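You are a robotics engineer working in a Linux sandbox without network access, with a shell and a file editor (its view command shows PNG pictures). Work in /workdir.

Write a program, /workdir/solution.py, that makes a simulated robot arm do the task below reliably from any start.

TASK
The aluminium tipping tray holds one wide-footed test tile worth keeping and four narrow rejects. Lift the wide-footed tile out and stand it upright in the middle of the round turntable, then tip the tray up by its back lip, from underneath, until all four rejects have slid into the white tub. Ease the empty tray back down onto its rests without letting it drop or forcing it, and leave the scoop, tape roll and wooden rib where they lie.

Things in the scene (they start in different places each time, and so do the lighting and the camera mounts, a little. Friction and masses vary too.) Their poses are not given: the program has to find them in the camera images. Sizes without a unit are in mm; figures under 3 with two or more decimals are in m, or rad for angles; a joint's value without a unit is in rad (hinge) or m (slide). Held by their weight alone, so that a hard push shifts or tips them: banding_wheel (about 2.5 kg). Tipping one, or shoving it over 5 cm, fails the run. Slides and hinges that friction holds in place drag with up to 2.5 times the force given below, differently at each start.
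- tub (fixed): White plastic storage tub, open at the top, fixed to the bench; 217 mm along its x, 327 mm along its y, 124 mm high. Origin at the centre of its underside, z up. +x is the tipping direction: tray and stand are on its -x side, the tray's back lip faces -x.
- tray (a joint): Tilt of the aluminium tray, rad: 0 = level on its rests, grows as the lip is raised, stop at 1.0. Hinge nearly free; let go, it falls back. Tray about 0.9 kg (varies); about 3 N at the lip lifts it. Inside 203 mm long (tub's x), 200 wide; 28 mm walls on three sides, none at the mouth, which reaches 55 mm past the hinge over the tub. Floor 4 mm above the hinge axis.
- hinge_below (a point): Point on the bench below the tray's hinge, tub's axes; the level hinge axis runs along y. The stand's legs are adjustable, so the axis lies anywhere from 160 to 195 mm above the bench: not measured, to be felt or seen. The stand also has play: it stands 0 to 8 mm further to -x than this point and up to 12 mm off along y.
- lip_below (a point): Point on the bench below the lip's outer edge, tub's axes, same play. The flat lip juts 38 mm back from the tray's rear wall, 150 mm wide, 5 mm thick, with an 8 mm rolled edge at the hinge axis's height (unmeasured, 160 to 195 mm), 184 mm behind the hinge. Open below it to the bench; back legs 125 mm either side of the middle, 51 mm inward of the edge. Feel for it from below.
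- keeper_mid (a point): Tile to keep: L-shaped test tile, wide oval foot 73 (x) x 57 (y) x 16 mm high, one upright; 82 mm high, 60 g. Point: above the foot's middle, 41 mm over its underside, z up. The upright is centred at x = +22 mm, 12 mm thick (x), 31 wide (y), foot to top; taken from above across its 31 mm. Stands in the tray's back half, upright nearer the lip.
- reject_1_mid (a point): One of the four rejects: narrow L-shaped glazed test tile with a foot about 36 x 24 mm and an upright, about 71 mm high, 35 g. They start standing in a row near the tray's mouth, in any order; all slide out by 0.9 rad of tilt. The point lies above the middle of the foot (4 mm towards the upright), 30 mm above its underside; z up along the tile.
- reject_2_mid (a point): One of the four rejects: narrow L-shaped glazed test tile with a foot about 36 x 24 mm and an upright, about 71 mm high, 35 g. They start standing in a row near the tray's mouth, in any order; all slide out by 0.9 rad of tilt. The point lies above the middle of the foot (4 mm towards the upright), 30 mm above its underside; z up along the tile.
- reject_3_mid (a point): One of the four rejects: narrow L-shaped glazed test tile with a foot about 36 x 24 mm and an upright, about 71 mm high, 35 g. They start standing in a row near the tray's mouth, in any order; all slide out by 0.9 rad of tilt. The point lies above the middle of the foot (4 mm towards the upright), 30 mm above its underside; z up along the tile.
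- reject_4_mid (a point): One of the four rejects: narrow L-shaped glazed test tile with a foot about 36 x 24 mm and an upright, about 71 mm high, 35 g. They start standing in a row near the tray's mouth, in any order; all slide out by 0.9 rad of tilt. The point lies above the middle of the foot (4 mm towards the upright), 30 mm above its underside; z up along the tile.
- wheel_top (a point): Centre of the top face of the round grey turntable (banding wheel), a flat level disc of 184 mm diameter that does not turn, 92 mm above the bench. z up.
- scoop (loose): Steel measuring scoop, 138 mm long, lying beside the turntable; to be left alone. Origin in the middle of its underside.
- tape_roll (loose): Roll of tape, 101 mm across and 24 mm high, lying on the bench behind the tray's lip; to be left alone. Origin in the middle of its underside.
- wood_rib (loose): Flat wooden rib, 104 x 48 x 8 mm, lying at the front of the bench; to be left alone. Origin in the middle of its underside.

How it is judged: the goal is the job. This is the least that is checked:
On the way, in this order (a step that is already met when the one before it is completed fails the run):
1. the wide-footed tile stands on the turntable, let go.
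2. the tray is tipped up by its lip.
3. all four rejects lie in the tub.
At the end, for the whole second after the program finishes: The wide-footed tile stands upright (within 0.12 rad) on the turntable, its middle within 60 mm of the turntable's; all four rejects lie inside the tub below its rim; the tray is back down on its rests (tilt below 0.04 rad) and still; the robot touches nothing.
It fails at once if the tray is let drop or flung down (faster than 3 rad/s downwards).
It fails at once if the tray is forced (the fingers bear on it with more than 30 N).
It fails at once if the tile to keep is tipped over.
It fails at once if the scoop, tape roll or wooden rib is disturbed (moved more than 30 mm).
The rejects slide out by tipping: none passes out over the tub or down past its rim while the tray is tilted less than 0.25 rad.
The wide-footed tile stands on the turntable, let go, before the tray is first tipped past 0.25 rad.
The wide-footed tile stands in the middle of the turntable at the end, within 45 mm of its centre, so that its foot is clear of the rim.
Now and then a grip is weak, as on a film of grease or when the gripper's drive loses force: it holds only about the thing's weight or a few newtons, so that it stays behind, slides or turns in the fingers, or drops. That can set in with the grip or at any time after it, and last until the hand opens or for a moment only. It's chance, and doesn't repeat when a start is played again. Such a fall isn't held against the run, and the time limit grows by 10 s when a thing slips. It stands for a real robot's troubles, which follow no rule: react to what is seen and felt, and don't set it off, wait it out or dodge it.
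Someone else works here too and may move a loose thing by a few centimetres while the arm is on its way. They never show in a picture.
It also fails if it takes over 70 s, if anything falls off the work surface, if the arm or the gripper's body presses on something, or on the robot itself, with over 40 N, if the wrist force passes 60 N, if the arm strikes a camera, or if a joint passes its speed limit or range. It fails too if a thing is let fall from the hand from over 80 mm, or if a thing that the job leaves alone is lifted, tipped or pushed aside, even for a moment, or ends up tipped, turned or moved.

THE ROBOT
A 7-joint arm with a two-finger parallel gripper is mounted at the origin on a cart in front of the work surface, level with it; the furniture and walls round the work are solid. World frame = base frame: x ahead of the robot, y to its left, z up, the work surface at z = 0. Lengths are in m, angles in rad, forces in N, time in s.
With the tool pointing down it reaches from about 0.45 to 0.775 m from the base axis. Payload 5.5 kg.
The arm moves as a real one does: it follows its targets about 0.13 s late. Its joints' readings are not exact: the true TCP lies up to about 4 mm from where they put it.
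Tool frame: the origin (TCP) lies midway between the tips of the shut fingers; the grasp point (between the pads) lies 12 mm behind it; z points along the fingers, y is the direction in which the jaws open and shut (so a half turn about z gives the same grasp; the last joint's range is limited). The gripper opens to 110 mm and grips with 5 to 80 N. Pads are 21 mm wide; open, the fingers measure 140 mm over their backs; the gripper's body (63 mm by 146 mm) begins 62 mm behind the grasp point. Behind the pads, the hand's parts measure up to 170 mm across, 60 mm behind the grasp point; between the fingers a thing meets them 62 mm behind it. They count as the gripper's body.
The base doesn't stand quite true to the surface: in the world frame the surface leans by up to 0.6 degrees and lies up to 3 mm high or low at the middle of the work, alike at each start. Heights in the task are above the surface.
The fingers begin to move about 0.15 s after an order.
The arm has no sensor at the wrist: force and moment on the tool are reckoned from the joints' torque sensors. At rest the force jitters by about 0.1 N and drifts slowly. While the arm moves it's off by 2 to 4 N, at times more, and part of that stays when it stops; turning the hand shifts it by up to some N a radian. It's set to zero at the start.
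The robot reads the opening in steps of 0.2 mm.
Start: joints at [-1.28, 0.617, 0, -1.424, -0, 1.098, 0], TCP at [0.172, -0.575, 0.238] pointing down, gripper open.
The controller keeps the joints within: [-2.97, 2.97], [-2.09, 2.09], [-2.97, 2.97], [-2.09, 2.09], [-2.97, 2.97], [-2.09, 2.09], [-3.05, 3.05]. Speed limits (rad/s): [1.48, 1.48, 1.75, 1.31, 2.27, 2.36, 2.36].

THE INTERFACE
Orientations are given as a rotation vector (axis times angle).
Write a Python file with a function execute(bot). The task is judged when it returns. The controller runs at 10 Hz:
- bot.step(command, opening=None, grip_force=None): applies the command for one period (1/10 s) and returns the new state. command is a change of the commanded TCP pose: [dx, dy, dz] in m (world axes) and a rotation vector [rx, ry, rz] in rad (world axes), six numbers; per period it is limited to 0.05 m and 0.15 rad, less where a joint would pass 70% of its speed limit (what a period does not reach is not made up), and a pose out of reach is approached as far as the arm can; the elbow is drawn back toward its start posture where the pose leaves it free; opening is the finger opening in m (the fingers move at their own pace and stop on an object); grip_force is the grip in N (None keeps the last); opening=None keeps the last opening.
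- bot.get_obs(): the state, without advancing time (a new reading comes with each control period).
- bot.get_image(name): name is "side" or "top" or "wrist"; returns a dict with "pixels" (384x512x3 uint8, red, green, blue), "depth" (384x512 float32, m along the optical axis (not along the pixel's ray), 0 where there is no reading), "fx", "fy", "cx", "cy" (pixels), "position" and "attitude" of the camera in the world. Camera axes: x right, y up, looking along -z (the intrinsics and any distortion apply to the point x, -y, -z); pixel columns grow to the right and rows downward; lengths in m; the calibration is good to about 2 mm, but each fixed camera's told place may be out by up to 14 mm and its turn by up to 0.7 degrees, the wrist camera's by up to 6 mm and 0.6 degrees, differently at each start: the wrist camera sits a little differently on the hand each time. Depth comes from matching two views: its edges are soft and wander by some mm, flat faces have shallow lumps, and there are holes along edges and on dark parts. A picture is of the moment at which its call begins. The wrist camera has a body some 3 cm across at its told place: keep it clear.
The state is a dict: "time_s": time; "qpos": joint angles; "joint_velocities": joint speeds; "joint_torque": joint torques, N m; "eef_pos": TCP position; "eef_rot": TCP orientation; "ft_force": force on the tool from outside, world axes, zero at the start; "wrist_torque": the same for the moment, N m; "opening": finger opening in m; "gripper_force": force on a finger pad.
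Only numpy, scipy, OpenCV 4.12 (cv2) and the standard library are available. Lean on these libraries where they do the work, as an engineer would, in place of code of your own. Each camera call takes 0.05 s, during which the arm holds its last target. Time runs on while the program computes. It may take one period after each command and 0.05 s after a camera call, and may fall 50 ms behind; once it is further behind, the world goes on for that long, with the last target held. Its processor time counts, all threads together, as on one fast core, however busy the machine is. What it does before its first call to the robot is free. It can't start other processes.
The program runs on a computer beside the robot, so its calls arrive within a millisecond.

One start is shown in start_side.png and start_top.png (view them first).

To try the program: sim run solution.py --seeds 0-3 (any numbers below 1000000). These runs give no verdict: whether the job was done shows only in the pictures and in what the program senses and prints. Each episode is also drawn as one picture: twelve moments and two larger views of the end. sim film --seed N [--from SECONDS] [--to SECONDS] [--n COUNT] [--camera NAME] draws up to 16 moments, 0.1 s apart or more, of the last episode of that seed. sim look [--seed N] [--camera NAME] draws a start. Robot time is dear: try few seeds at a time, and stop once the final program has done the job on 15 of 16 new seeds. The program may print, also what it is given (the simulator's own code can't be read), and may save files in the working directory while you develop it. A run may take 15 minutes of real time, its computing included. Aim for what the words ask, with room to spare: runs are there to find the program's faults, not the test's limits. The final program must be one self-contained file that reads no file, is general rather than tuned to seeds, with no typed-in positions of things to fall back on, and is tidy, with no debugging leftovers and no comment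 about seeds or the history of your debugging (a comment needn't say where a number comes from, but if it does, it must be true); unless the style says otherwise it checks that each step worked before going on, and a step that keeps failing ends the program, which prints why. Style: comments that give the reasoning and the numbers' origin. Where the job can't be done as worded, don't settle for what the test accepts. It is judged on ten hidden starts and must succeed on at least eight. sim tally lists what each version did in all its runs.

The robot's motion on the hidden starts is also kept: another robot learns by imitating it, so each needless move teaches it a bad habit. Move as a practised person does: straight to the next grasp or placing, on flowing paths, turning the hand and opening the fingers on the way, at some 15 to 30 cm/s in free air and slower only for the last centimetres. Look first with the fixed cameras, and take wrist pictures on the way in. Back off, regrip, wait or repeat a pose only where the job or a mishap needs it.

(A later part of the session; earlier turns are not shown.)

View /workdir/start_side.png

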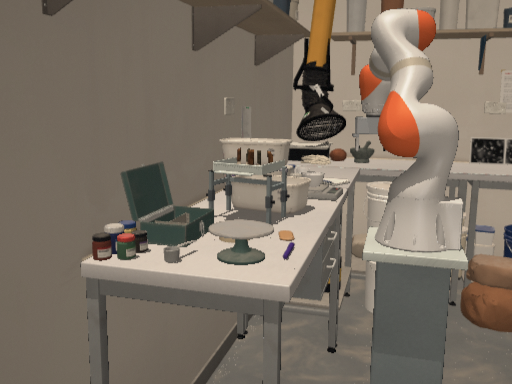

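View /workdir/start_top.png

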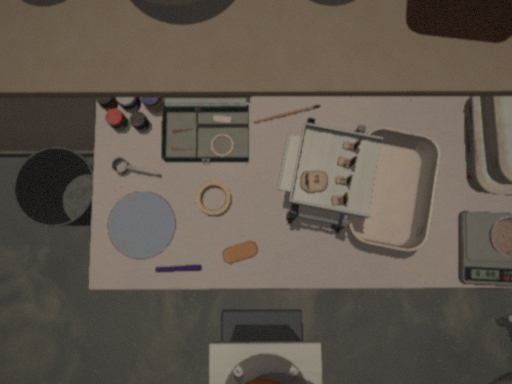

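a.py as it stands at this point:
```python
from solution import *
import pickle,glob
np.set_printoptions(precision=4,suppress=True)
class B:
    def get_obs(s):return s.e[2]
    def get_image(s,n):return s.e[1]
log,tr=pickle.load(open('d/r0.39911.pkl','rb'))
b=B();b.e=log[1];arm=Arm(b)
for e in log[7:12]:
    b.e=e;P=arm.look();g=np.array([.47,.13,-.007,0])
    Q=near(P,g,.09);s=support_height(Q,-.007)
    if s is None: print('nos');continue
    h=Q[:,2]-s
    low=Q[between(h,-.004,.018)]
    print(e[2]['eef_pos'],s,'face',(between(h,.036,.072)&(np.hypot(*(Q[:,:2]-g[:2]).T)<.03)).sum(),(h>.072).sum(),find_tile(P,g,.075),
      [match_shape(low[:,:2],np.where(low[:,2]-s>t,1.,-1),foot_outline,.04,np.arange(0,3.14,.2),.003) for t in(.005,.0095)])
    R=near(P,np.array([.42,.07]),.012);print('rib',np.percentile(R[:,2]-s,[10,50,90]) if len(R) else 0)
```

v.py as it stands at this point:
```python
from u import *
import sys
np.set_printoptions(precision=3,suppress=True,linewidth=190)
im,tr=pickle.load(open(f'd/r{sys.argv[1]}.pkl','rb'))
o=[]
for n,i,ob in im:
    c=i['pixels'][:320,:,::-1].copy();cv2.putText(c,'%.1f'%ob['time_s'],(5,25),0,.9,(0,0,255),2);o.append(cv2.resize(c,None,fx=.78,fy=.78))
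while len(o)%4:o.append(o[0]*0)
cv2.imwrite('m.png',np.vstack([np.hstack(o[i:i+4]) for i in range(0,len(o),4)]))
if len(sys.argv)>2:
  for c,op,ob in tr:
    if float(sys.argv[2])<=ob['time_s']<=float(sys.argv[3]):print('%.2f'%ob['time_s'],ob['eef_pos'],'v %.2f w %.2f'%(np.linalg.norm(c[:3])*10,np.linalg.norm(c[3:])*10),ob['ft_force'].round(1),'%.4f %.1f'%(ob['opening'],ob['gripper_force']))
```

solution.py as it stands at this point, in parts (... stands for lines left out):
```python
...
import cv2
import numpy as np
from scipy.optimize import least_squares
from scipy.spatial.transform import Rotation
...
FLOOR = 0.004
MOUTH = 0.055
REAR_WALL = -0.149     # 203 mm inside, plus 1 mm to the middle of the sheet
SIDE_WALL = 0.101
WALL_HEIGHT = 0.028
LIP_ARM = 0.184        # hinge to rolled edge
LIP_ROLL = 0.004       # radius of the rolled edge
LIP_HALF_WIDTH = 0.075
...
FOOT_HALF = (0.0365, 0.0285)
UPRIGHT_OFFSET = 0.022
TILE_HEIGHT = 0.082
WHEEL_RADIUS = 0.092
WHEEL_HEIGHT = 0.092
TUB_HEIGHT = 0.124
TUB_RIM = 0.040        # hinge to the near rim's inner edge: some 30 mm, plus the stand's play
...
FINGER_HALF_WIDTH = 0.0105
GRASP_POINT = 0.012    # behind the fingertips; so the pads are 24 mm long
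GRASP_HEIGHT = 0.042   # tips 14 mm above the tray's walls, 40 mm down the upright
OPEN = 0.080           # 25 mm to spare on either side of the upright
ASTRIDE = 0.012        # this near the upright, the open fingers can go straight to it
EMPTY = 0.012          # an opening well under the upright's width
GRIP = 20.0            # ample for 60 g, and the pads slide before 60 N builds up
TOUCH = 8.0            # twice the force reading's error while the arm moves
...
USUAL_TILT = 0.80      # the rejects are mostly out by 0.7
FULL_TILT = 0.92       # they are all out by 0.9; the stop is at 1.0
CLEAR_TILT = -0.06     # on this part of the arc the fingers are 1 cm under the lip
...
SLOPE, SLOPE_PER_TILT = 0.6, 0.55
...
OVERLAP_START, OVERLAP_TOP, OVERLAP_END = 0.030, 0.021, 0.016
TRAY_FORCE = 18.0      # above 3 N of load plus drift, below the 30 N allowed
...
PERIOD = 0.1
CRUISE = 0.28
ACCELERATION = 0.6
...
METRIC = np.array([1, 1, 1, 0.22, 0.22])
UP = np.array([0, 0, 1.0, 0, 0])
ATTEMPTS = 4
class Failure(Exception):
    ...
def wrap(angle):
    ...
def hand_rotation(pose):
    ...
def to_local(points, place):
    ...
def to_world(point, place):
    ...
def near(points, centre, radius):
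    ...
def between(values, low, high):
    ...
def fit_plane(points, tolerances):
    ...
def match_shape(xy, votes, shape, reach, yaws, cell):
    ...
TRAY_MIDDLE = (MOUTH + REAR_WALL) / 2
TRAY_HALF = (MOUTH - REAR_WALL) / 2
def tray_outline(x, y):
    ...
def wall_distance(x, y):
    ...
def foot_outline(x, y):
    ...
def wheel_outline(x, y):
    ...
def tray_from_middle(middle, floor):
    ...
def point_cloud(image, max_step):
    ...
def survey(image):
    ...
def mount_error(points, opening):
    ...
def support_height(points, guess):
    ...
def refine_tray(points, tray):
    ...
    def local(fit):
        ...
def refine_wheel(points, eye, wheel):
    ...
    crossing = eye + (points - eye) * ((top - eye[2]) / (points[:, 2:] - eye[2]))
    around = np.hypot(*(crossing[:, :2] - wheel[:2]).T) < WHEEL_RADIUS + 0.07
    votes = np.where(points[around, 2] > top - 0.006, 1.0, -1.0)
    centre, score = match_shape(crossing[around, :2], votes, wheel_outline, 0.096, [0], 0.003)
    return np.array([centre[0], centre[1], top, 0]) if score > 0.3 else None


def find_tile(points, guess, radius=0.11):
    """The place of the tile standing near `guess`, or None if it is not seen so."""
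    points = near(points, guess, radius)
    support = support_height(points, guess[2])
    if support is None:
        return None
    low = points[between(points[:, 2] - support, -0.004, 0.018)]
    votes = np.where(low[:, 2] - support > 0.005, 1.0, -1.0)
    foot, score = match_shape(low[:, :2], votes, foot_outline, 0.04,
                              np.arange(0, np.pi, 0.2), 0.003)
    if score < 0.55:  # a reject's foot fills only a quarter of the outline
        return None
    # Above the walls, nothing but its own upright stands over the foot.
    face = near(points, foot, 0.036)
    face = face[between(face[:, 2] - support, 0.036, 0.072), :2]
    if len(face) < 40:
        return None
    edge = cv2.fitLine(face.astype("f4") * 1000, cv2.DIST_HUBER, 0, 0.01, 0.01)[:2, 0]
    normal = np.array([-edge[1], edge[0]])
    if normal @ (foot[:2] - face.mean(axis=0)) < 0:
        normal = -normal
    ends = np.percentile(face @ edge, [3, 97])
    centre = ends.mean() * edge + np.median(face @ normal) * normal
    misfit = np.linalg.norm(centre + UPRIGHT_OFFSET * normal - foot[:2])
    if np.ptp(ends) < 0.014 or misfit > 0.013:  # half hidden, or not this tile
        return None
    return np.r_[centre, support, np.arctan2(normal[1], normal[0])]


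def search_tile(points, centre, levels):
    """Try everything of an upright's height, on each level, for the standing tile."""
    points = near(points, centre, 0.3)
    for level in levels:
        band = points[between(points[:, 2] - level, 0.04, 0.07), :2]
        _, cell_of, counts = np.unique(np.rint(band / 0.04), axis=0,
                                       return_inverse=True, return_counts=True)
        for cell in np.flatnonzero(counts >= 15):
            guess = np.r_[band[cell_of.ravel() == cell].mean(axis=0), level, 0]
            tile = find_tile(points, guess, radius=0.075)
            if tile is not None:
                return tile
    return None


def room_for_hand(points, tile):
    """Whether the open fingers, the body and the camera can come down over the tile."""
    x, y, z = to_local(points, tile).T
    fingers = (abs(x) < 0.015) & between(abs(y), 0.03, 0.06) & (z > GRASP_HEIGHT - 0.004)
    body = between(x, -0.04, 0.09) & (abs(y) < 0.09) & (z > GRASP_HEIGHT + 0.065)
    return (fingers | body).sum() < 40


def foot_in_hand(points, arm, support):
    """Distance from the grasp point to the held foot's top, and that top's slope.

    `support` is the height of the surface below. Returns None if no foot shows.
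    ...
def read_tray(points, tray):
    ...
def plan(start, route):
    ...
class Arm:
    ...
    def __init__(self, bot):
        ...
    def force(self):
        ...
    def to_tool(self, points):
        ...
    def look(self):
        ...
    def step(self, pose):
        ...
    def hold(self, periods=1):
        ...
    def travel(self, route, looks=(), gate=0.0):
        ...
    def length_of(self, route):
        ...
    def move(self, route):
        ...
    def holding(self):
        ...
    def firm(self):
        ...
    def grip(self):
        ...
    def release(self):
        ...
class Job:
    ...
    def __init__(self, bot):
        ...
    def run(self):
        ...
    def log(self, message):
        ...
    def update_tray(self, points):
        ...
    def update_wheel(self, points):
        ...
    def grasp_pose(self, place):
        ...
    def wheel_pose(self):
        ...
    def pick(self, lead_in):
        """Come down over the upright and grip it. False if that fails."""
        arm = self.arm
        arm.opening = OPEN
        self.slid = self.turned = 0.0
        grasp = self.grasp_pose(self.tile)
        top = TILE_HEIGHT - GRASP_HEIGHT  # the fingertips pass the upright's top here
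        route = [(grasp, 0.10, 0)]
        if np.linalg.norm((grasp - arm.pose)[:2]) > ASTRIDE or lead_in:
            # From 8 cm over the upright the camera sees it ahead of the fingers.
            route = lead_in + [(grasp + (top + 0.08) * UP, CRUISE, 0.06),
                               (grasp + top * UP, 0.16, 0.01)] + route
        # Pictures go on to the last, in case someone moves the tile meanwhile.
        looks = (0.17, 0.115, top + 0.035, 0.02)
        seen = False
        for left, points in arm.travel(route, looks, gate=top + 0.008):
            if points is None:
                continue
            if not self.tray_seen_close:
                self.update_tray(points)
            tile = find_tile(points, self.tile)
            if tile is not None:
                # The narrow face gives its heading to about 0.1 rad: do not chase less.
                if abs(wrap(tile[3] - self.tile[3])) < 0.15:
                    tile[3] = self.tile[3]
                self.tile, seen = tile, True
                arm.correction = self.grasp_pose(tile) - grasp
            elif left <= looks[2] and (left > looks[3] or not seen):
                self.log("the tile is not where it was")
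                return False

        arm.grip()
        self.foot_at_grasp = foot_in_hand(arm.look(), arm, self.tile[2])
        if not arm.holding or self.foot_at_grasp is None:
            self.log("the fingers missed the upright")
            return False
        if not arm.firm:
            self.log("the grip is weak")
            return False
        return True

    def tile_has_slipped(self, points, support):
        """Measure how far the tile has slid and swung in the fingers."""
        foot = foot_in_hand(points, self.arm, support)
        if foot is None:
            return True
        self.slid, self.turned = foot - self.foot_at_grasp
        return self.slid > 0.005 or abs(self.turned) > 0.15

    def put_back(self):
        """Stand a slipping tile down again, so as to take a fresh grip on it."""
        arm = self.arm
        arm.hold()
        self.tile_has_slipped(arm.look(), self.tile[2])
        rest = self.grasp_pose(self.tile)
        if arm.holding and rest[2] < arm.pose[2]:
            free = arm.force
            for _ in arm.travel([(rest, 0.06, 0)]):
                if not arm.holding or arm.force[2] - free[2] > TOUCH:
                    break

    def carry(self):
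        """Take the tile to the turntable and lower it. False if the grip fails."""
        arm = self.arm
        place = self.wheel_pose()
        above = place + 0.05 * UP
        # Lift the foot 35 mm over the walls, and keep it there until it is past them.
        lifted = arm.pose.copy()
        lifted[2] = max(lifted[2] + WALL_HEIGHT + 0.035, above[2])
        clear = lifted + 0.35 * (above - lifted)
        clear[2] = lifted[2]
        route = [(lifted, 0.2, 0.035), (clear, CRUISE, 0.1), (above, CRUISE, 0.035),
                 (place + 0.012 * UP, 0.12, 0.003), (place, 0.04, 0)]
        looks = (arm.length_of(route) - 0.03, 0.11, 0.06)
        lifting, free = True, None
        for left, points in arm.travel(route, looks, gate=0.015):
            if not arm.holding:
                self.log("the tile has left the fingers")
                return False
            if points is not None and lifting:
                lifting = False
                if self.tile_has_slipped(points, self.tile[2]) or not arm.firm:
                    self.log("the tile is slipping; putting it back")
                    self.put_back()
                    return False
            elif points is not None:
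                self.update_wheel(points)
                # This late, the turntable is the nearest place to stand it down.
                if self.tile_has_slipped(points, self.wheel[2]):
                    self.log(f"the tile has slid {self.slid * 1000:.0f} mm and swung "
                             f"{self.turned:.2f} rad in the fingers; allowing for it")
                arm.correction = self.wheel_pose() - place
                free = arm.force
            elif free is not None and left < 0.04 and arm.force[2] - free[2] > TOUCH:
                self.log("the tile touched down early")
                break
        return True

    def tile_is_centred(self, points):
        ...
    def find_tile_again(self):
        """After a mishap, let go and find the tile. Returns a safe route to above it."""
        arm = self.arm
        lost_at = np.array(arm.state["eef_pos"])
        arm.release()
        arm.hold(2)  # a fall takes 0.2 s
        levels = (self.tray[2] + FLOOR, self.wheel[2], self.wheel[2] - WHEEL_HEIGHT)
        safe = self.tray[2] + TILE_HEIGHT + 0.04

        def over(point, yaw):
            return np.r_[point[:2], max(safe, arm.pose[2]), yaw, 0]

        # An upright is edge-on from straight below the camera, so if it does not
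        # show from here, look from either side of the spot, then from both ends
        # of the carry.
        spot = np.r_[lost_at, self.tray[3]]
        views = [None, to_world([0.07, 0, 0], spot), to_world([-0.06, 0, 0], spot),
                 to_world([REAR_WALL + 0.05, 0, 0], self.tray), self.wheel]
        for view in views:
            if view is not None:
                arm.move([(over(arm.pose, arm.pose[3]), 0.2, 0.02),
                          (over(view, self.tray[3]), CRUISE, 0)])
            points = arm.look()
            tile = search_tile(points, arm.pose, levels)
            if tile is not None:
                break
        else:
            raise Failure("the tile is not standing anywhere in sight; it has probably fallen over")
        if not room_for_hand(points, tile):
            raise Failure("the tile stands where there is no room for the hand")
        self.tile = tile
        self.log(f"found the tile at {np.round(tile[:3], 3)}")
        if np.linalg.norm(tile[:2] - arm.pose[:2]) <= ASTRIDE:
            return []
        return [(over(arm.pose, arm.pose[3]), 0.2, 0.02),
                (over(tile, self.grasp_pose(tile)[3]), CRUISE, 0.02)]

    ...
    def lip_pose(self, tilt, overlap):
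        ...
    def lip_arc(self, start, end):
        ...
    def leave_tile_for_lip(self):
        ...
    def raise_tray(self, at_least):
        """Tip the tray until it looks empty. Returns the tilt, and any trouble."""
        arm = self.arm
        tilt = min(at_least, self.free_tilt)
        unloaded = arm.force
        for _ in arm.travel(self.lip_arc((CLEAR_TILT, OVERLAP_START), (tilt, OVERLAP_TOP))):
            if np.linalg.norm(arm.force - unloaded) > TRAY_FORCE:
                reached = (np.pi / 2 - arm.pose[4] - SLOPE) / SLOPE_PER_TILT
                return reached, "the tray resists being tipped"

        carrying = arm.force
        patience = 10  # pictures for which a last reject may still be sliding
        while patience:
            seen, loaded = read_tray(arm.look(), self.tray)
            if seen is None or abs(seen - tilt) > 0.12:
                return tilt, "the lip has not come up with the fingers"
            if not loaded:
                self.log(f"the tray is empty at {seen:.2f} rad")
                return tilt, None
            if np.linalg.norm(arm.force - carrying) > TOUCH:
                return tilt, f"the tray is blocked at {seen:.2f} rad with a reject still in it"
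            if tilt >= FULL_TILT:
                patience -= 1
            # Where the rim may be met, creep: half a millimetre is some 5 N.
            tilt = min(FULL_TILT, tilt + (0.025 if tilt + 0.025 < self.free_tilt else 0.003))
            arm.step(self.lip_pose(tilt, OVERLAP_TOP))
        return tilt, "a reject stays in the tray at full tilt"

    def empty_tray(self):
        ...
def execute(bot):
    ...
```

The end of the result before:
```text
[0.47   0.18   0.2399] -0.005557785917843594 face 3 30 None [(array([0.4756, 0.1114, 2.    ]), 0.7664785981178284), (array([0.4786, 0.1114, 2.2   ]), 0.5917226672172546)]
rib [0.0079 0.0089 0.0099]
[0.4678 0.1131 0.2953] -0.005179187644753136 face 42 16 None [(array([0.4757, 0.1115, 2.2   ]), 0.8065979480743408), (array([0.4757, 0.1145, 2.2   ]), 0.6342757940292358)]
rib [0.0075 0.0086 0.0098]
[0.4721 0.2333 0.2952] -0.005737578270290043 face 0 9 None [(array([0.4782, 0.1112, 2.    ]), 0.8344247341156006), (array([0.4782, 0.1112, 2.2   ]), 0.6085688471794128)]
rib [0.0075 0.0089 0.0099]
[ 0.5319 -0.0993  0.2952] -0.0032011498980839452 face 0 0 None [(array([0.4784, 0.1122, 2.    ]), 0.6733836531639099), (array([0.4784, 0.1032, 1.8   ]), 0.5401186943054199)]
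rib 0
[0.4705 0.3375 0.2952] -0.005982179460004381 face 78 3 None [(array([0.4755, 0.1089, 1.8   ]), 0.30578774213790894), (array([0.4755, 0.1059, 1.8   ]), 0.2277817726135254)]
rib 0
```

```bash
cd /workdir; python3 - <<'E'
s=open('solution.py').read()
def rep(a,b):
    global s
    assert s.count(a)==1,a
    s=s.replace(a,b)
a=s.index('def find_tile(');b=s.index('    # Above the walls, nothing')
s=s[:a]+'''def find_foot(points, guess, radius):
    """The middle of the underside of a wide foot near `guess`, or None."""
    points = near(points, guess, radius)
    support = support_height(points, guess[2])
    if support is None:
        return None
    low = points[between(points[:, 2] - support, -0.004, 0.018)]
    # The foot's top is 10 to 16 mm high, so it outvotes the 8 mm rib.
    votes = np.clip((low[:, 2] - support - 0.007) / 0.003, -1, 1)
    foot, score = match_shape(low[:, :2], votes, foot_outline, 0.04,
                              np.arange(0, np.pi, 0.2), 0.003)
    # A reject's foot fills only a quarter of the outline.
    return np.r_[foot[:2], support] if score > 0.45 else None


def find_tile(points, guess):
    """The place of the tile standing near `guess`, or None if it is not seen so."""
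    foot = find_foot(points, guess, radius=0.11)
    if foot is None:
        return None
'''+s[b:]
rep("face[between(face[:, 2] - support, 0.036","face[between(face[:, 2] - foot[2], 0.036")
rep("np.r_[centre, support, np.arctan2","np.r_[centre, foot[2], np.arctan2")
a=s.index('def search_tile(');b=s.index('def room_for_hand')
s=s[:a]+'''def search_tile(points, centre, levels):
    """Roughly where the tile stands, on any of the levels, or None.

    From straight above only the upright's top edge shows, so this asks for no
    more than something tall over the heel of a wide foot.
    """
    points = near(points, centre, 0.3)
    for level in levels:
        tall = points[between(points[:, 2] - level, 0.04, TILE_HEIGHT + 0.006)]
        cells, counts = np.unique(np.rint(tall[:, :2] / 0.04), axis=0, return_counts=True)
        for cell in cells[counts >= 4]:
            foot = find_foot(points, np.r_[cell * 0.04, level], radius=0.09)
            if foot is None or len(near(tall, foot, 0.036)) < 6:
                continue
            upright = np.median(near(tall, foot, 0.036), axis=0)[:2]
            heading = foot[:2] - upright
            if abs(np.linalg.norm(heading) - UPRIGHT_OFFSET) < 0.01:
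                return np.r_[upright, foot[2], np.arctan2(heading[1], heading[0])]
    return None


'''+s[b:]
rep('''        looks = (arm.length_of(route) - 0.03, 0.11, 0.06)
''','''        # The first look is early, so that the hand can stop while the fingertips
        # are still well down the upright: on its sloping top they would wedge.
        looks = (arm.length_of(route) - 0.014, 0.11, 0.06)
''')
rep("return self.slid > 0.005 or abs(self.turned) > 0.15","return self.slid > 0.003 or abs(self.turned) > 0.1")
a=s.index('        lost_at = np.array');b=s.index('        levels = (self.tray')
s=s[:a]+'''        if not arm.holding:  # get the shut fingers away from its top as they open
            arm.opening = OPEN
            arm.move([(arm.pose + 0.025 * UP, 0.2, 0)])
        arm.release()
'''+s[b:]
a=s.index('        # An upright is edge-on from straight below');b=s.index('            if view is not None:')
s=s[:a]+'''        # Look from here, then from higher up, then from both ends of the carry.
        for view in (None, arm.pose, to_world([REAR_WALL, 0, 0], self.tray), self.wheel):
'''+s[b:]
rep('''        if arm.holding and rest[2] < arm.pose[2]:''','''        if arm.holding and rest[2] < arm.pose[2] - 0.001:''')
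rep('''        arm.hold()
        self.tile_has_slipped(arm.look()''','''        arm.hold()
        self.tile_has_slipped(arm.look()''')
open('solution.py','w').write(s)
E
cat > a.py <<'E'
from solution import *
import pickle,glob,time
np.set_printoptions(precision=4,suppress=True)
class B:
    def get_obs(s):return s.e[2]
    def get_image(s,n):return s.e[1]
import solution
ms=solution.match_shape
for f in sorted(glob.glob('d/r*')):
    try:log,tr=pickle.load(open(f,'rb'))
    except Exception:continue
    tray,tile,wheel=survey(log[0][1])
    b=B();b.e=log[1];arm=Arm(b);print(f)
    for e in log[2:14]:
        if e[0]!='wrist':continue
        b.e=e;P=arm.look();t=time.time();sc=[]
        r=search_tile(P,e[2]['eef_pos'],(tray[2]-.002,.085,-.007));t=time.time()-t
        def m(*a):
            x=ms(*a);sc.append(round(x[1],2));return x
        solution.match_shape=m
        k=find_tile(P,r) if r is not None else None
        solution.match_shape=ms
        print('  %.1f'%e[2]['time_s'],'%.3f'%e[2]['opening'],r,k,sc,'%.2f'%t,room_for_hand(P,r) if r is not None else '')
E
python3 a.py
```

```text
d/r0.37225.pkl
  2.9 0.080 [ 0.6556 -0.0279  0.1736 -1.9501] None [0.65] 0.02 True
  3.2 0.080 [ 0.6559 -0.0277  0.1737 -1.9353] [ 0.6566 -0.0285  0.1734 -1.9331] [0.75] 0.03 True
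  3.6 0.080 [ 0.6562 -0.028   0.1739 -2.0473] [ 0.657  -0.0291  0.1735 -1.9318] [0.76] 0.02 True
  4.6 0.026 [ 0.6585 -0.0295  0.174  -2.1197] [ 0.6575 -0.0294  0.1738 -1.9546] [0.77] 0.01 True
  5.1 0.026 None None [] 0.19 
  6.7 0.026 None None [] 0.07 
  7.0 0.026 None None [] 0.08 
  8.3 0.080 [ 0.4834  0.3591  0.085  -1.7592] [ 0.484   0.3582  0.0851 -1.7557] [0.79] 0.01 True
  9.8 0.001 None None [] 0.13 
  10.0 0.001 None None [] 0.09 
  13.0 0.001 None None [] 0.04 
  15.6 0.001 None None [] 0.08 
d/r0.37651.pkl
  2.5 0.080 [ 0.5391 -0.0751  0.1832 -1.2256] [ 0.5404 -0.0755  0.1832 -1.4427] [0.7] 0.01 True
  2.8 0.080 [ 0.5395 -0.0751  0.1829 -1.3936] [ 0.5414 -0.0756  0.1827 -1.4628] [0.78] 0.01 True
  3.2 0.080 [ 0.5405 -0.076   0.1827 -1.4991] [ 0.5416 -0.0766  0.1825 -1.4619] [0.79] 0.01 True
  4.2 0.026 [ 0.5414 -0.0766  0.1832 -1.4682] [ 0.5418 -0.0771  0.1829 -1.4342] [0.8] 0.01 True
  4.7 0.026 None None [] 0.06 
  6.4 0.026 None None [] 0.07 
  6.7 0.026 None None [] 0.08 
  8.0 0.080 [ 0.4794  0.3612  0.0847 -1.5839] [ 0.4812  0.3603  0.0848 -1.7184] [0.79] 0.01 True
  9.6 0.001 None None [] 0.09 
  9.9 0.001 None None [] 0.08 
  12.9 0.001 None None [] 0.08 
  15.5 0.001 None None [] 0.07 
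d/r0.38481.pkl
  2.7 0.080 [ 0.618  -0.0911  0.1658 -2.0969] [ 0.618  -0.0916  0.1657 -2.1275] [0.73] 0.03 True
  3.0 0.080 [ 0.619  -0.0915  0.1658 -2.1561] [ 0.6186 -0.0919  0.1657 -2.0965] [0.76] 0.03 True
  3.3 0.080 [ 0.6184 -0.091   0.1659 -2.1071] [ 0.6187 -0.0923  0.1659 -2.1164] [0.79] 0.03 True
  3.8 0.080 [ 0.6181 -0.0916  0.1662 -2.1192] [ 0.619  -0.0929  0.1662 -2.1019] [0.77] 0.04 True
  4.5 0.026 [ 0.6195 -0.0926  0.1664 -2.2108] [ 0.6192 -0.0931  0.1663 -2.1149] [0.79] 0.03 True
  4.9 0.026 None None [] 0.19 
  6.8 0.026 None None [] 0.08 
  7.0 0.031 None None [] 0.08 
  8.0 0.080 [ 0.4766  0.3448  0.0845 -1.7267] [ 0.4777  0.3439  0.0847 -1.7113] [0.8] 0.01 True
  9.6 0.001 None None [] 0.16 
  9.9 0.001 None None [] 0.18 
  12.5 0.001 None None [] 0.07 
d/r0.39139.pkl
  2.6 0.080 [ 0.4718 -0.0119  0.1889 -1.0916] None [0.71] 0.01 True
  2.9 0.080 [ 0.4769 -0.0114  0.1884 -1.453 ] [ 0.4785 -0.0117  0.1884 -1.4726] [0.77] 0.02 True
  3.3 0.080 [ 0.4775 -0.0119  0.1885 -1.4931] [ 0.4785 -0.0122  0.1882 -1.475 ] [0.78] 0.01 True
  3.7 0.080 [ 0.4776 -0.0123  0.1883 -1.4284] [ 0.4784 -0.0128  0.1882 -1.4738] [0.78] 0.02 True
  4.4 0.026 [ 0.4783 -0.0124  0.1884 -1.5712] [ 0.4788 -0.0129  0.1882 -1.4668] [0.79] 0.02 True
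  4.8 0.026 None None [] 0.06 
  6.0 0.080 [ 0.4804 -0.0009  0.1876 -1.7149] [ 0.4821 -0.0003  0.1875 -1.7382] [0.79] 0.01 True
  6.6 0.080 [ 0.4797 -0.0038  0.188  -1.6378] [ 0.4811 -0.0051  0.188  -1.6745] [0.76] 0.01 True
  7.0 0.080 [ 0.4802 -0.0044  0.1884 -1.6401] [ 0.4809 -0.005   0.1884 -1.6805] [0.79] 0.02 True
  7.4 0.080 [ 0.4796 -0.0044  0.1884 -1.5958] [ 0.481  -0.0048  0.1884 -1.681 ] [0.78] 0.02 True
  8.0 0.080 [ 0.4796 -0.005   0.1882 -1.5829] [ 0.4807 -0.0056  0.1882 -1.6793] [0.78] 0.02 True
  8.6 0.026 [ 0.4806 -0.0051  0.1883 -1.7041] [ 0.4811 -0.0056  0.1883 -1.6741] [0.78] 0.03 True
d/r0.39519.pkl
  2.8 0.080 [ 0.6267 -0.0629  0.1879 -1.6035] None [0.64] 0.02 True
  3.1 0.080 [ 0.6307 -0.0642  0.1877 -1.8064] [ 0.6315 -0.0649  0.1875 -1.807 ] [0.78] 0.02 True
  3.5 0.080 [ 0.6315 -0.065   0.1876 -1.8456] [ 0.6324 -0.0657  0.1874 -1.862 ] [0.78] 0.02 True
  4.5 0.026 [ 0.6322 -0.0661  0.1877 -1.896 ] [ 0.6326 -0.0665  0.1876 -1.8566] [0.79] 0.03 True
  5.0 0.026 None None [] 0.15 
  6.7 0.026 None None [] 0.07 
  7.0 0.026 None None [] 0.07 
  8.3 0.080 [ 0.4833  0.3595  0.085  -1.784 ] [ 0.4842  0.3585  0.0851 -1.8466] [0.79] 0.01 True
  9.9 0.001 None None [] 0.08 
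  10.1 0.001 None None [] 0.07 
  13.1 0.001 None None [] 0.07 
  15.7 0.001 None None [] 0.05 
d/r0.39911.pkl
  2.4 0.080 [ 0.4974 -0.0817  0.1774 -1.5292] [ 0.4973 -0.0821  0.1773 -1.646 ] [0.68] 0.02 True
  2.7 0.080 [ 0.4952 -0.0815  0.1767 -1.4584] [ 0.4978 -0.0823  0.1767 -1.6195] [0.77] 0.02 True
  3.0 0.080 [ 0.4975 -0.0815  0.1765 -1.5918] [ 0.498  -0.0823  0.1764 -1.6386] [0.76] 0.02 True
  3.5 0.080 [ 0.4973 -0.0825  0.1766 -1.6076] [ 0.4979 -0.0831  0.1765 -1.6323] [0.78] 0.02 True
  4.2 0.026 [ 0.4984 -0.0828  0.1766 -1.7655] [ 0.4983 -0.0834  0.1766 -1.6384] [0.78] 0.03 True
  9.7 0.080 [ 0.4667  0.1317 -0.0056 -1.1039] None [0.7] 0.01 True
  10.9 0.080 [ 0.4691  0.1319 -0.0052 -1.1902] None [0.74] 0.03 True
  11.9 0.080 [ 0.4705  0.1357 -0.0057 -1.3084] None [0.75] 0.01 True
  13.8 0.080 None None [] 0.05 
  15.9 0.080 None None [] 0.03 
d/r0.40155.pkl
  2.8 0.080 [ 0.6741 -0.1053  0.1817 -2.0044] None [0.71] 0.02 True
  3.1 0.080 [ 0.6787 -0.1089  0.1813 -2.2234] [ 0.6789 -0.1097  0.1811 -2.2603] [0.76] 0.03 True
  3.4 0.080 [ 0.6791 -0.1097  0.1813 -2.4385] [ 0.6797 -0.1105  0.181  -2.2421] [0.76] 0.03 True
  3.9 0.080 [ 0.6779 -0.1095  0.1814 -2.2273] [ 0.6784 -0.1105  0.181  -2.2439] [0.78] 0.02 True
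  4.6 0.026 [ 0.679  -0.1105  0.1814 -2.358 ] [ 0.6787 -0.111   0.181  -2.2614] [0.78] 0.02 True
  5.0 0.034 [ 0.6783 -0.1094  0.1815 -2.2439] [ 0.679  -0.1107  0.1811 -2.2803] [0.78] 0.02 True
  5.2 0.034 [ 0.6793 -0.1099  0.1815 -2.3316] [ 0.6797 -0.111   0.181  -2.2733] [0.79] 0.02 True
```

```bash
cd /workdir; cat solution.py tail.py inj.py > dev.py; sim run dev.py --seeds 0; sim run dev.py --seeds 3;  python3 v.py 0.40155 4.4 7.5
```

```text
seed 0: ran (20.87 s, 0.07 s of it while the program computed)
  peaks (forces smoothed over 0.04 s; joint_speed as a share of its limit): {'wrist_N': 5.44, 'joint_speed': 0.47}
  printed:
    inject lift 4.6167
      4.9 s  the tile is slipping; putting it back
      5.4 s  found the tile at [ 0.678 -0.11   0.181]
      6.8 s  the tile is slipping; putting it back
      7.5 s  found the tile at [ 0.678 -0.109  0.181]
     12.6 s  the tile stands 0 mm from the turntable's centre
     17.1 s  the tray is empty at 0.77 rad
     19.5 s  the tray is empty and back on its rests
    rec 0.40155
seed 0 drawn, picture: /workdir/pics/film_22_0.png
1 run
seed 3: ran (24.46 s, 0.06 s of it while the program computed)
  peaks (forces smoothed over 0.04 s; joint_speed as a share of its limit): {'wrist_N': 5.18, 'joint_speed': 0.52}
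  printed:
      9.5 s  found the tile at [ 0.463  0.141 -0.005]
     16.3 s  the tile stands 3 mm from the turntable's centre
     20.7 s  the tray is empty at 0.77 rad
     23.1 s  the tray is empty and back on its rests
    rec 0.39911
seed 3 drawn, picture: /workdir/pics/film_23_3.png
1 run
4.47 [ 0.679 -0.111  0.223] v 0.00 w 0.00 [ 6.1 -4.8 -0.8] 0.0344 0.0
4.57 [ 0.679 -0.111  0.223] v 0.00 w 0.00 [ 6.4 -5.3  1.3] 0.0262 19.9
4.72 [ 0.679 -0.111  0.223] v 0.03 w 0.00 [ 6.2 -5.  -1.5] 0.0262 19.9
4.82 [ 0.679 -0.111  0.226] v 0.09 w 0.00 [ 5.7 -5.1 -3.4] 0.0309 0.0
4.92 [ 0.679 -0.111  0.234] v 0.15 w 0.00 [ 6.2 -4.2 -4.1] 0.0337 0.0
5.07 [ 0.679 -0.111  0.248] v 0.00 w 0.00 [ 6.2 -5.   0. ] 0.0340 0.0
5.22 [ 0.679 -0.111  0.25 ] v 0.00 w 0.00 [ 5.  -5.6 -1.1] 0.0340 0.0
5.32 [ 0.679 -0.111  0.25 ] v 0.00 w 0.00 [ 5.2 -5.5 -1.4] 0.0432 0.0
5.42 [ 0.679 -0.111  0.25 ] v 0.00 w 0.00 [ 5.1 -5.5 -1.4] 0.0730 0.0
5.57 [ 0.679 -0.111  0.249] v 0.02 w 0.03 [ 5.1 -5.5 -0.7] 0.0798 0.0
5.72 [ 0.679 -0.111  0.247] v 0.07 w 0.08 [ 6.2 -5.6  0.8] 0.0800 0.0
5.87 [ 0.679 -0.111  0.24 ] v 0.09 w 0.10 [ 6.5 -3.8  2.1] 0.0800 0.0
5.97 [ 0.679 -0.111  0.234] v 0.07 w 0.08 [ 5.8 -5.6  0.9] 0.0800 0.0
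6.07 [ 0.679 -0.111  0.227] v 0.02 w 0.03 [ 6.  -3.6 -1. ] 0.0800 0.0
6.17 [ 0.679 -0.111  0.224] v 0.00 w 0.00 [ 6.3 -3.8 -0.8] 0.0800 0.0
6.27 [ 0.679 -0.111  0.223] v 0.00 w 0.00 [ 6.5 -4.7 -0.6] 0.0708 0.0
6.37 [ 0.679 -0.111  0.223] v 0.00 w 0.00 [ 6.6 -4.4 -0.3] 0.0344 0.0
6.47 [ 0.679 -0.111  0.223] v 0.00 w 0.00 [ 6.6 -4.9  1.7] 0.0262 19.9
6.62 [ 0.679 -0.111  0.223] v 0.03 w 0.00 [ 6.  -4.4 -1.5] 0.0262 6.3
6.72 [ 0.679 -0.111  0.226] v 0.09 w 0.00 [ 6.2 -3.7 -3.6] 0.0264 1.7
6.82 [ 0.679 -0.111  0.234] v 0.15 w 0.00 [ 4.6 -4.7 -4.7] 0.0264 1.7
6.97 [ 0.679 -0.111  0.248] v 0.00 w 0.00 [ 4.7 -4.9 -0.1] 0.0264 1.7
7.12 [ 0.679 -0.111  0.25 ] v 0.01 w 0.00 [ 4.8 -4.7 -1.9] 0.0264 1.7
7.22 [ 0.679 -0.111  0.249] v 0.01 w 0.00 [ 5.3 -4.2 -1.7] 0.0264 1.7
7.32 [ 0.679 -0.111  0.248] v 0.00 w 0.00 [ 5.9 -5.1 -1.8] 0.0264 1.7
7.42 [ 0.679 -0.111  0.248] v 0.00 w 0.00 [ 5.8 -5.3 -1.9] 0.0353 0.0
```

```bash
cd /workdir; python3 - <<'E'
s=open('solution.py').read()
def rep(a,b):
    global s
    assert s.count(a)==1,a
    s=s.replace(a,b)
rep('''        arm = self.arm
        arm.hold()
        self.tile_has_slipped(arm.look(), self.tile[2])
        rest = self.grasp_pose(self.tile)
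        if arm.holding and rest[2] < arm.pose[2] - 0.001:
            free = arm.force
            for _ in arm.travel([(rest, 0.06, 0)]):
''','''        arm = self.arm
        self.log("the tile is slipping; putting it back")
        arm.hold()
        self.tile_has_slipped(arm.look(), self.tile[2])
        rest = self.grasp_pose(self.tile)
        drop = arm.pose[2] - rest[2]
        if arm.holding and drop > 0.003:  # otherwise it has stayed where it stood
            free = arm.force
            for _ in arm.travel([(rest + drop * UP, 0.12, drop / 3), (rest, 0.07, 0)]):
''')
rep('''            if points is not None and lifting:
                lifting = False
                if self.tile_has_slipped(points, self.tile[2]) or not arm.firm:
                    self.log("the tile is slipping; putting it back")
                    self.put_back()
                    return False
            elif points is not None:
''','''            if not arm.firm and np.linalg.norm((arm.pose - lifted)[:2]) < 0.03 and free is None:
                self.put_back()
                return False
            if points is not None and lifting:
                lifting = False
                if self.tile_has_slipped(points, self.tile[2]):
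                    self.put_back()
                    return False
            elif points is not None:
''')
open('solution.py','w').write(s)
E
sed -n 1,75p solution.py; sed -n '/^class Arm/,$p' solution.py | head -330; awk 'length>100' solution.py
```

```text
"""Stand the wide-footed tile on the turntable, then tip the rejects into the tub.

The overhead camera gives the layout to about 3 cm. The wrist camera, checked
against the fingers, refines each target while the hand is on its way there.
The wrist force drifts by as much as the tray weighs at its lip, so heights are
seen and force serves as a guard.

A hand pose is (x, y, z, yaw, pitch): yaw is the heading of the hand's camera
side, and pitch swings the fingers from straight down towards that heading.
A place (of the tray, the tile, the turntable) is (x, y, z, yaw).
Units are m, rad, N and s. Sizes are the task's unless said otherwise.
"""
import cv2
import numpy as np
from scipy.optimize import least_squares
from scipy.spatial.transform import Rotation

cv2.setNumThreads(1)  # processor time counts for all threads together

# The tray. Its origin is the middle of the hinge axis, x points to the mouth.
FLOOR = 0.004
MOUTH = 0.055
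REAR_WALL = -0.149     # 203 mm inside, plus 1 mm to the middle of the sheet
SIDE_WALL = 0.101
WALL_HEIGHT = 0.028
LIP_ARM = 0.184        # hinge to rolled edge
LIP_ROLL = 0.004       # radius of the rolled edge
LIP_HALF_WIDTH = 0.075

# The tile to keep. Its place is under the upright, heading towards the toe.
FOOT_HALF = (0.0365, 0.0285)
UPRIGHT_OFFSET = 0.022
TILE_HEIGHT = 0.082

WHEEL_RADIUS = 0.092
WHEEL_HEIGHT = 0.092

TUB_HEIGHT = 0.124
TUB_RIM = 0.040        # hinge to the near rim's inner edge: some 30 mm, plus the stand's play

# The hand.
FINGER_HALF_WIDTH = 0.0105
GRASP_POINT = 0.012    # behind the fingertips; so the pads are 24 mm long
GRASP_HEIGHT = 0.042   # tips 14 mm above the tray's walls, 40 mm down the upright
OPEN = 0.080           # 25 mm to spare on either side of the upright
ASTRIDE = 0.012        # this near the upright, the open fingers can go straight to it
EMPTY = 0.012          # an opening well under the upright's width
GRIP = 20.0            # ample for 60 g, and the pads slide before 60 N builds up
TOUCH = 8.0            # twice the force reading's error while the arm moves

# Tipping.
USUAL_TILT = 0.80      # the rejects are mostly out by 0.7
FULL_TILT = 0.92       # they are all out by 0.9; the stop is at 1.0
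CLEAR_TILT = -0.06     # on this part of the arc the fingers are 1 cm under the lip
# The fingers' slope below the horizontal starts at this and grows with the tilt.
SLOPE, SLOPE_PER_TILT = 0.6, 0.55
# Fingertips past the rolled edge. Drawing them out all the while, up and down,
# makes friction help to carry the edge instead of wedging it.
OVERLAP_START, OVERLAP_TOP, OVERLAP_END = 0.030, 0.021, 0.016
TRAY_FORCE = 18.0      # above 3 N of load plus drift, below the 30 N allowed

# Motion.
PERIOD = 0.1
CRUISE = 0.28
ACCELERATION = 0.6
# Metres per unit of each pose coordinate: at cruise the hand turns 1.3 rad/s,
# within the controller's 0.15 rad a period.
METRIC = np.array([1, 1, 1, 0.22, 0.22])
UP = np.array([0, 0, 1.0, 0, 0])
ATTEMPTS = 4


class Failure(Exception):
    """A step that cannot be completed; the message says why."""

class Arm:
    """Absolute moves and wrist pictures on top of the incremental interface."""

    def __init__(self, bot):
        self.bot = bot
        self.state = bot.get_obs()
        # The controller's target, as far as it is known.
        self.target = np.array(self.state["eef_pos"])
        self.target_rotation = Rotation.from_rotvec(self.state["eef_rot"])
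        heading = self.target_rotation.apply([-1, 0, 0])
        self.pose = np.r_[self.target, np.arctan2(heading[1], heading[0]), 0]
        self.last_move = np.zeros(2)
        self.opening = None
        self.correction = np.zeros(5)
        self.mount = np.zeros(3)
        self.eye = None
        picture = point_cloud(bot.get_image("wrist"), max_step=0.015)
        self.mount = mount_error(self.to_tool(picture), self.state["opening"])

    @property
    def force(self):
        return np.array(self.state["ft_force"])

    def to_tool(self, points):
        return (points - self.state["eef_pos"]) @ Rotation.from_rotvec(self.state["eef_rot"]).as_matrix()

    def look(self):
        """World points from the wrist camera, without the hand's own."""
        self.state = self.bot.get_obs()
        image = self.bot.get_image("wrist")
        shift = Rotation.from_rotvec(self.state["eef_rot"]).apply(self.mount)
        self.eye = image["position"] + shift
        points = point_cloud(image, max_step=0.015) + shift
        x, y, z = self.to_tool(points).T
        fingers = ((abs(x) < FINGER_HALF_WIDTH + 0.004) & (z < 0.004)
                   & between(abs(y) - self.state["opening"] / 2, -0.004, 0.022))
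        body = (z < -0.06) & (abs(x) < 0.04) & (abs(y) < 0.09)
        return points[~fingers & ~body]

    def step(self, pose):
        rotation = hand_rotation(pose)
        shift = pose[:3] - self.target
        turn = (rotation * self.target_rotation.inv()).as_rotvec()
        self.state = self.bot.step(np.r_[shift, turn], self.opening, GRIP)
        self.pose, self.target, self.target_rotation = pose, pose[:3].copy(), rotation

        # The arm trails by 1.3 periods. If it is further behind, the controller
        # has cut a command short, and the next one has to make up for it.
        move = np.linalg.norm([shift, turn], axis=1)
        slack = 1.5 * np.maximum(move, self.last_move) + [0.002, 0.01]
        self.last_move = move
        behind = self.state["eef_pos"] - self.target
        self.target += behind * max(0, 1 - slack[0] / (np.linalg.norm(behind) + 1e-9))
        behind = (Rotation.from_rotvec(self.state["eef_rot"]) * rotation.inv()).as_rotvec()
        excess = max(0, 1 - slack[1] / (np.linalg.norm(behind) + 1e-9))
        self.target_rotation = Rotation.from_rotvec(behind * excess) * rotation

    def hold(self, periods=1):
        for _ in range(periods):
            self.step(self.pose)

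    def travel(self, route, looks=(), gate=0.0):
        """Follow a route, yielding (distance left, wrist points or None) each period.

        A picture is taken as the distance left passes each of `looks`. The
        caller may set `correction`, which is eased into the rest of the route;
        the last `gate` metres are only entered once that has been done.
        """
        self.correction = np.zeros(5)
        applied = np.zeros(5)
        due = sorted(looks)
        for pose, left in zip(*plan(self.pose, route)):
            while True:
                wanted = (self.correction - applied) * METRIC
                size = np.linalg.norm(wanted)
                change = wanted / METRIC * min(0.6, 0.015 / (size + 1e-9))
                applied += change
                if left > gate or np.linalg.norm(wanted[:3]) < 0.008:
                    break
                self.step(self.pose + change)
            self.step(pose + applied)
            points = None
            if due and left <= due[-1]:
                due = [distance for distance in due if distance < left]
                points = self.look()
            yield left, points

    def length_of(self, route):
        return plan(self.pose, route)[1][0]

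    def move(self, route):
        for _ in self.travel(route):
            pass

    @property
    def holding(self):
        return self.state["opening"] > EMPTY

    @property
    def firm(self):
        return self.state["gripper_force"] > GRIP / 2

    def grip(self):
        """Shut the fingers and wait until they bear on something, or meet."""
        self.opening = 0.0
        for _ in range(10):
            self.hold()
            if self.firm or not self.holding:
                return

    def release(self):
        """Open the fingers and wait until they are well clear of the upright."""
        self.opening = OPEN
        for _ in range(15):
            if self.state["opening"] > 0.055:
                return
            self.hold()
        raise Failure("the fingers do not open")


# ------------------------------------------------------------------- the job

class Job:
    """The steps of the job, and what is known of the scene so far."""

    def __init__(self, bot):
        self.tray, self.tile, self.wheel = survey(bot.get_image("top"))
        # Past this tilt the tray's mouth may come down on the tub's rim.
        self.free_tilt = np.arctan2(self.tray[2] - TUB_HEIGHT, TUB_RIM)
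        self.arm = Arm(bot)
        self.tray_seen_close = False
        self.foot_at_grasp = None
        self.slid = self.turned = 0.0

    def run(self):
        lead_in = []
        for attempts_left in reversed(range(ATTEMPTS)):
            if self.pick(lead_in) and self.carry() and self.leave_tile_for_lip():
                break
            if not attempts_left:
                raise Failure(f"the tile is not on the turntable after {ATTEMPTS} attempts")
            lead_in = self.find_tile_again()
        self.empty_tray()

    def log(self, message):
        print(f"{self.arm.state['time_s']:5.1f} s  {message}")

    def update_tray(self, points):
        tray = refine_tray(points, self.tray)
        if tray is None:
            return
        if not self.tray_seen_close:
            # The overhead camera is out by about as much at the turntable.
            self.wheel[:3] += tray[:3] - self.tray[:3]
        self.tray, self.tray_seen_close = tray, True

    def update_wheel(self, points):
        wheel = refine_wheel(points, self.arm.eye, self.wheel)
        if wheel is not None:
            self.wheel = wheel

    # ---- the tile

    def grasp_pose(self, place):
        """The hand's pose with the tile, as it sits in the fingers, standing at `place`."""
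        # The last joint's angle is about the hand's bearing less its yaw: keep it in range.
        bearing = np.arctan2(place[1], place[0])
        yaw = bearing - np.clip(wrap(bearing - place[3]), -2.9, 2.9)
        # Pitching the hand levels a tile that has swung in the fingers.
        pitch = np.clip(-self.turned, -0.4, 0.4) if abs(self.turned) > 0.03 else 0.0
        return np.r_[place[:2], place[2] + GRASP_HEIGHT + self.slid, yaw, pitch]

    def wheel_pose(self):
        """The foot's middle on the turntable's, the hand already facing the tray."""
        centre = np.r_[self.wheel[:3], self.tray[3]]
        return self.grasp_pose(np.r_[to_world([-UPRIGHT_OFFSET, 0, 0], centre), centre[3]])

    def pick(self, lead_in):
        """Come down over the upright and grip it. False if that fails."""
        arm = self.arm
        arm.opening = OPEN
        self.slid = self.turned = 0.0
        grasp = self.grasp_pose(self.tile)
        top = TILE_HEIGHT - GRASP_HEIGHT  # the fingertips pass the upright's top here
        route = [(grasp, 0.10, 0)]
        if np.linalg.norm((grasp - arm.pose)[:2]) > ASTRIDE or lead_in:
            # From 8 cm over the upright the camera sees it ahead of the fingers.
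            route = lead_in + [(grasp + (top + 0.08) * UP, CRUISE, 0.06),
                               (grasp + top * UP, 0.16, 0.01)] + route
        # Pictures go on to the last, in case someone moves the tile meanwhile.
        looks = (0.17, 0.115, top + 0.035, 0.02)
        seen = False
        for left, points in arm.travel(route, looks, gate=top + 0.008):
            if points is None:
                continue
            if not self.tray_seen_close:
                self.update_tray(points)
            tile = find_tile(points, self.tile)
            if tile is not None:
                # The narrow face gives its heading to about 0.1 rad: do not chase less.
                if abs(wrap(tile[3] - self.tile[3])) < 0.15:
                    tile[3] = self.tile[3]
                self.tile, seen = tile, True
                arm.correction = self.grasp_pose(tile) - grasp
            elif left <= looks[2] and (left > looks[3] or not seen):
                self.log("the tile is not where it was")
                return False

        arm.grip()
        self.foot_at_grasp = foot_in_hand(arm.look(), arm, self.tile[2])
        if not arm.holding or self.foot_at_grasp is None:
            self.log("the fingers missed the upright")
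            return False
        if not arm.firm:
            self.log("the grip is weak")
            return False
        return True

    def tile_has_slipped(self, points, support):
        """Measure how far the tile has slid and swung in the fingers."""
        foot = foot_in_hand(points, self.arm, support)
        if foot is None:
            return True
        self.slid, self.turned = foot - self.foot_at_grasp
        return self.slid > 0.003 or abs(self.turned) > 0.1

    def put_back(self):
        """Stand a slipping tile down again, so as to take a fresh grip on it."""
        arm = self.arm
        self.log("the tile is slipping; putting it back")
        arm.hold()
        self.tile_has_slipped(arm.look(), self.tile[2])
        rest = self.grasp_pose(self.tile)
        drop = arm.pose[2] - rest[2]
        if arm.holding and drop > 0.003:  # otherwise it has stayed where it stood
            free = arm.force
            for _ in arm.travel([(rest + drop * UP, 0.12, drop / 3), (rest, 0.07, 0)]):
                if not arm.holding or arm.force[2] - free[2] > TOUCH:
                    break

    def carry(self):
        """Take the tile to the turntable and lower it. False if the grip fails."""
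        arm = self.arm
        place = self.wheel_pose()
        above = place + 0.05 * UP
        # Lift the foot 35 mm over the walls, and keep it there until it is past them.
        lifted = arm.pose.copy()
        lifted[2] = max(lifted[2] + WALL_HEIGHT + 0.035, above[2])
        clear = lifted + 0.35 * (above - lifted)
        clear[2] = lifted[2]
        route = [(lifted, 0.2, 0.035), (clear, CRUISE, 0.1), (above, CRUISE, 0.035),
                 (place + 0.012 * UP, 0.12, 0.003), (place, 0.04, 0)]
        # The first look is early, so that the hand can stop while the fingertips
        # are still well down the upright: on its sloping top they would wedge.
        looks = (arm.length_of(route) - 0.014, 0.11, 0.06)
        lifting, free = True, None
        for left, points in arm.travel(route, looks, gate=0.015):
            if not arm.holding:
                self.log("the tile has left the fingers")
                return False
            if not arm.firm and np.linalg.norm((arm.pose - lifted)[:2]) < 0.03 and free is None:
                self.put_back()
                return False
            if points is not None and lifting:
                lifting = False
                if self.tile_has_slipped(points, self.tile[2]):
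                    self.put_back()
                    return False
            elif points is not None:
                self.update_wheel(points)
                # This late, the turntable is the nearest place to stand it down.
                if self.tile_has_slipped(points, self.wheel[2]):
                    self.log(f"the tile has slid {self.slid * 1000:.0f} mm and swung "
                             f"{self.turned:.2f} rad in the fingers; allowing for it")
                arm.correction = self.wheel_pose() - place
                free = arm.force
            elif free is not None and left < 0.04 and arm.force[2] - free[2] > TOUCH:
                self.log("the tile touched down early")
                break
        return True

    def tile_is_centred(self, points):
        self.update_wheel(points)
        tile = find_tile(points, self.wheel)
        if tile is None:
            self.log("the tile does not stand on the turntable")
            return False
        off = np.linalg.norm(to_world([UPRIGHT_OFFSET, 0, 0], tile)[:2] - self.wheel[:2])
        self.log(f"the tile stands {off * 1000:.0f} mm from the turntable's centre")
        return off < 0.03  # 45 mm are allowed

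    def find_tile_again(self):
        """After a mishap, let go and find the tile. Returns a safe route to above it."""
        arm = self.arm
        if not arm.holding:  # get the shut fingers away from its top as they open
            arm.opening = OPEN
            arm.move([(arm.pose + 0.025 * UP, 0.2, 0)])
        arm.release()
        levels = (self.tray[2] + FLOOR, self.wheel[2], self.wheel[2] - WHEEL_HEIGHT)
        safe = self.tray[2] + TILE_HEIGHT + 0.04

        def over(point, yaw):
            return np.r_[point[:2], max(safe, arm.pose[2]), yaw, 0]

        # Look from here, then from higher up, then from both ends of the carry.
        for view in (None, arm.pose, to_world([REAR_WALL, 0, 0], self.tray), self.wheel):
            if view is not None:
                arm.move([(over(arm.pose, arm.pose[3]), 0.2, 0.02),
                          (over(view, self.tray[3]), CRUISE, 0)])
            points = arm.look()
            tile = search_tile(points, arm.pose, levels)
            if tile is not None:
                break
        else:
            raise Failure("the tile is not standing anywhere in sight; it has probably fallen over")
        if not room_for_hand(points, tile):
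            raise Failure("the tile stands where there is no room for the hand")
        self.tile = tile
        self.log(f"found the tile at {np.round(tile[:3], 3)}")
        if np.linalg.norm(tile[:2] - arm.pose[:2]) <= ASTRIDE:
            return []
        return [(over(arm.pose, arm.pose[3]), 0.2, 0.02),
                (over(tile, self.grasp_pose(tile)[3]), CRUISE, 0.02)]

    # ---- the tray

    def lip_pose(self, tilt, overlap):
        """The pose in which the shut fingers' upper flank carries the rolled edge.

        The fingers slope down under the lip, enough to keep the wrist well over
        return (points - self.state["eef_pos"]) @ Rotation.from_rotvec(self.state["eef_rot"]).as_matrix()
```

```bash
cd /workdir; python3 - <<'E'
s=open('solution.py').read()
def rep(a,b):
    global s
    assert s.count(a)==1,a
    s=s.replace(a,b)
rep("# ample for 60 g, and the pads slide before 60 N builds up","# ample for 60 g, yet lets the tile pivot flat as it is stood down")
rep("# the rejects are mostly out by 0.7","# usually enough; the camera decides whether to go further")
rep("# Where the rim may be met, creep: half a millimetre is some 5 N.","# The arm is stiff, so where the rim may be met creep by half a millimetre.")
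rep("# hinge to the near rim's inner edge: some 30 mm, plus the stand's play","# hinge to the near rim's inner edge: about 30 mm as seen, plus play")
rep('''    def to_tool(self, points):
        return (points - self.state["eef_pos"]) @ Rotation.from_rotvec(self.state["eef_rot"]).as_matrix()
''','''    @property
    def rotation(self):
        return Rotation.from_rotvec(self.state["eef_rot"])

    def to_tool(self, points):
        return (points - self.state["eef_pos"]) @ self.rotation.as_matrix()
''')
rep('''self.target_rotation = Rotation.from_rotvec(self.state["eef_rot"])''','self.target_rotation = self.rotation')
rep('''shift = Rotation.from_rotvec(self.state["eef_rot"]).apply''','shift = self.rotation.apply')
rep('''(Rotation.from_rotvec(self.state["eef_rot"]) * rotation.inv())''','(self.rotation * rotation.inv())')
rep('''        self.mount = np.zeros(3)
        self.eye = None
''','''        self.eye = None  # where the last wrist picture was taken from
''')
rep('''            if not arm.firm and np.linalg.norm((arm.pose - lifted)[:2]) < 0.03 and free is None:
''','''            over_its_spot = free is None and np.linalg.norm((arm.pose - lifted)[:2]) < 0.03
            if over_its_spot and not arm.firm:
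''')
rep('''            elif left <= looks[2] and (left > looks[3] or not seen):
''','''            elif looks[3] < left <= looks[2] or (left <= looks[3] and not seen):
                # Do not bring the fingers down beside an upright that is not seen.
''')
open('solution.py','w').write(s)
E
sim run solution.py --seeds 100-107
```

```text
seed 100: ran (16.32 s, 0.07 s of it while the program computed)
  peaks (forces smoothed over 0.04 s; joint_speed as a share of its limit): {'wrist_N': 5.25, 'joint_speed': 0.43}
  printed:
      6.6 s  the tile has slid 4 mm and swung -0.08 rad in the fingers; allowing for it
      6.8 s  the tile has slid 3 mm and swung -0.08 rad in the fingers; allowing for it
      8.2 s  the tile stands 0 mm from the turntable's centre
     12.6 s  the tray is empty at 0.77 rad
     15.0 s  the tray is empty and back on its rests
seed 101: ran (16.32 s, 0.07 s of it while the program computed)
  peaks (forces smoothed over 0.04 s; joint_speed as a share of its limit): {'wrist_N': 5.17, 'joint_speed': 0.31}
  printed:
      8.2 s  the tile stands 3 mm from the turntable's centre
     12.6 s  the tray is empty at 0.78 rad
     15.0 s  the tray is empty and back on its rests
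seed 102: ran (16.22 s, 0.07 s of it while the program computed)
  peaks (forces smoothed over 0.04 s; joint_speed as a share of its limit): {'wrist_N': 4.59, 'joint_speed': 0.32}
  printed:
      8.1 s  the tile stands 2 mm from the turntable's centre
     12.5 s  the tray is empty at 0.77 rad
     14.9 s  the tray is empty and back on its rests
seed 103: ran (16.22 s, 0.07 s of it while the program computed)
  peaks (forces smoothed over 0.04 s; joint_speed as a share of its limit): {'wrist_N': 4.63, 'joint_speed': 0.33}
  printed:
      8.1 s  the tile stands 2 mm from the turntable's centre
     12.5 s  the tray is empty at 0.77 rad
     14.9 s  the tray is empty and back on its rests
seed 104: ran (16.61 s, 0.06 s of it while the program computed)
  peaks (forces smoothed over 0.04 s; joint_speed as a share of its limit): {'wrist_N': 4.86, 'joint_speed': 0.42}
  printed:
      8.5 s  the tile stands 2 mm from the turntable's centre
     12.9 s  the tray is empty at 0.77 rad
     15.3 s  the tray is empty and back on its rests
seed 105: ran (16.02 s, 0.07 s of it while the program computed)
  peaks (forces smoothed over 0.04 s; joint_speed as a share of its limit): {'wrist_N': 5.12, 'joint_speed': 0.34}
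  printed:
      8.1 s  the tile stands 1 mm from the turntable's centre
     12.3 s  the tray is empty at 0.78 rad
     14.7 s  the tray is empty and back on its rests
seed 106: ran (16.41 s, 0.06 s of it while the program computed)
  peaks (forces smoothed over 0.04 s; joint_speed as a share of its limit): {'wrist_N': 5.64, 'joint_speed': 0.32}
  printed:
      8.1 s  the tile stands 2 mm from the turntable's centre
     12.7 s  the tray is empty at 0.77 rad
     15.1 s  the tray is empty and back on its rests
seed 107: ran (16.32 s, 0.07 s of it while the program computed)
  peaks (forces smoothed over 0.04 s; joint_speed as a share of its limit): {'wrist_N': 4.85, 'joint_speed': 0.32}
  printed:
      8.2 s  the tile stands 1 mm from the turntable's centre
     12.6 s  the tray is empty at 0.77 rad
     15.0 s  the tray is empty and back on its rests
seed 100 drawn, picture: /workdir/pics/film_31_100.png
seed 101 drawn, picture: /workdir/pics/film_31_101.png
seed 102 drawn, picture: /workdir/pics/film_31_102.png
seed 103 drawn, picture: /workdir/pics/film_31_103.png
seed 104 drawn, picture: /workdir/pics/film_31_104.png
seed 105 drawn, picture: /workdir/pics/film_31_105.png
seed 106 drawn, picture: /workdir/pics/film_31_106.png
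seed 107 drawn, picture: /workdir/pics/film_31_107.png
8 run
```

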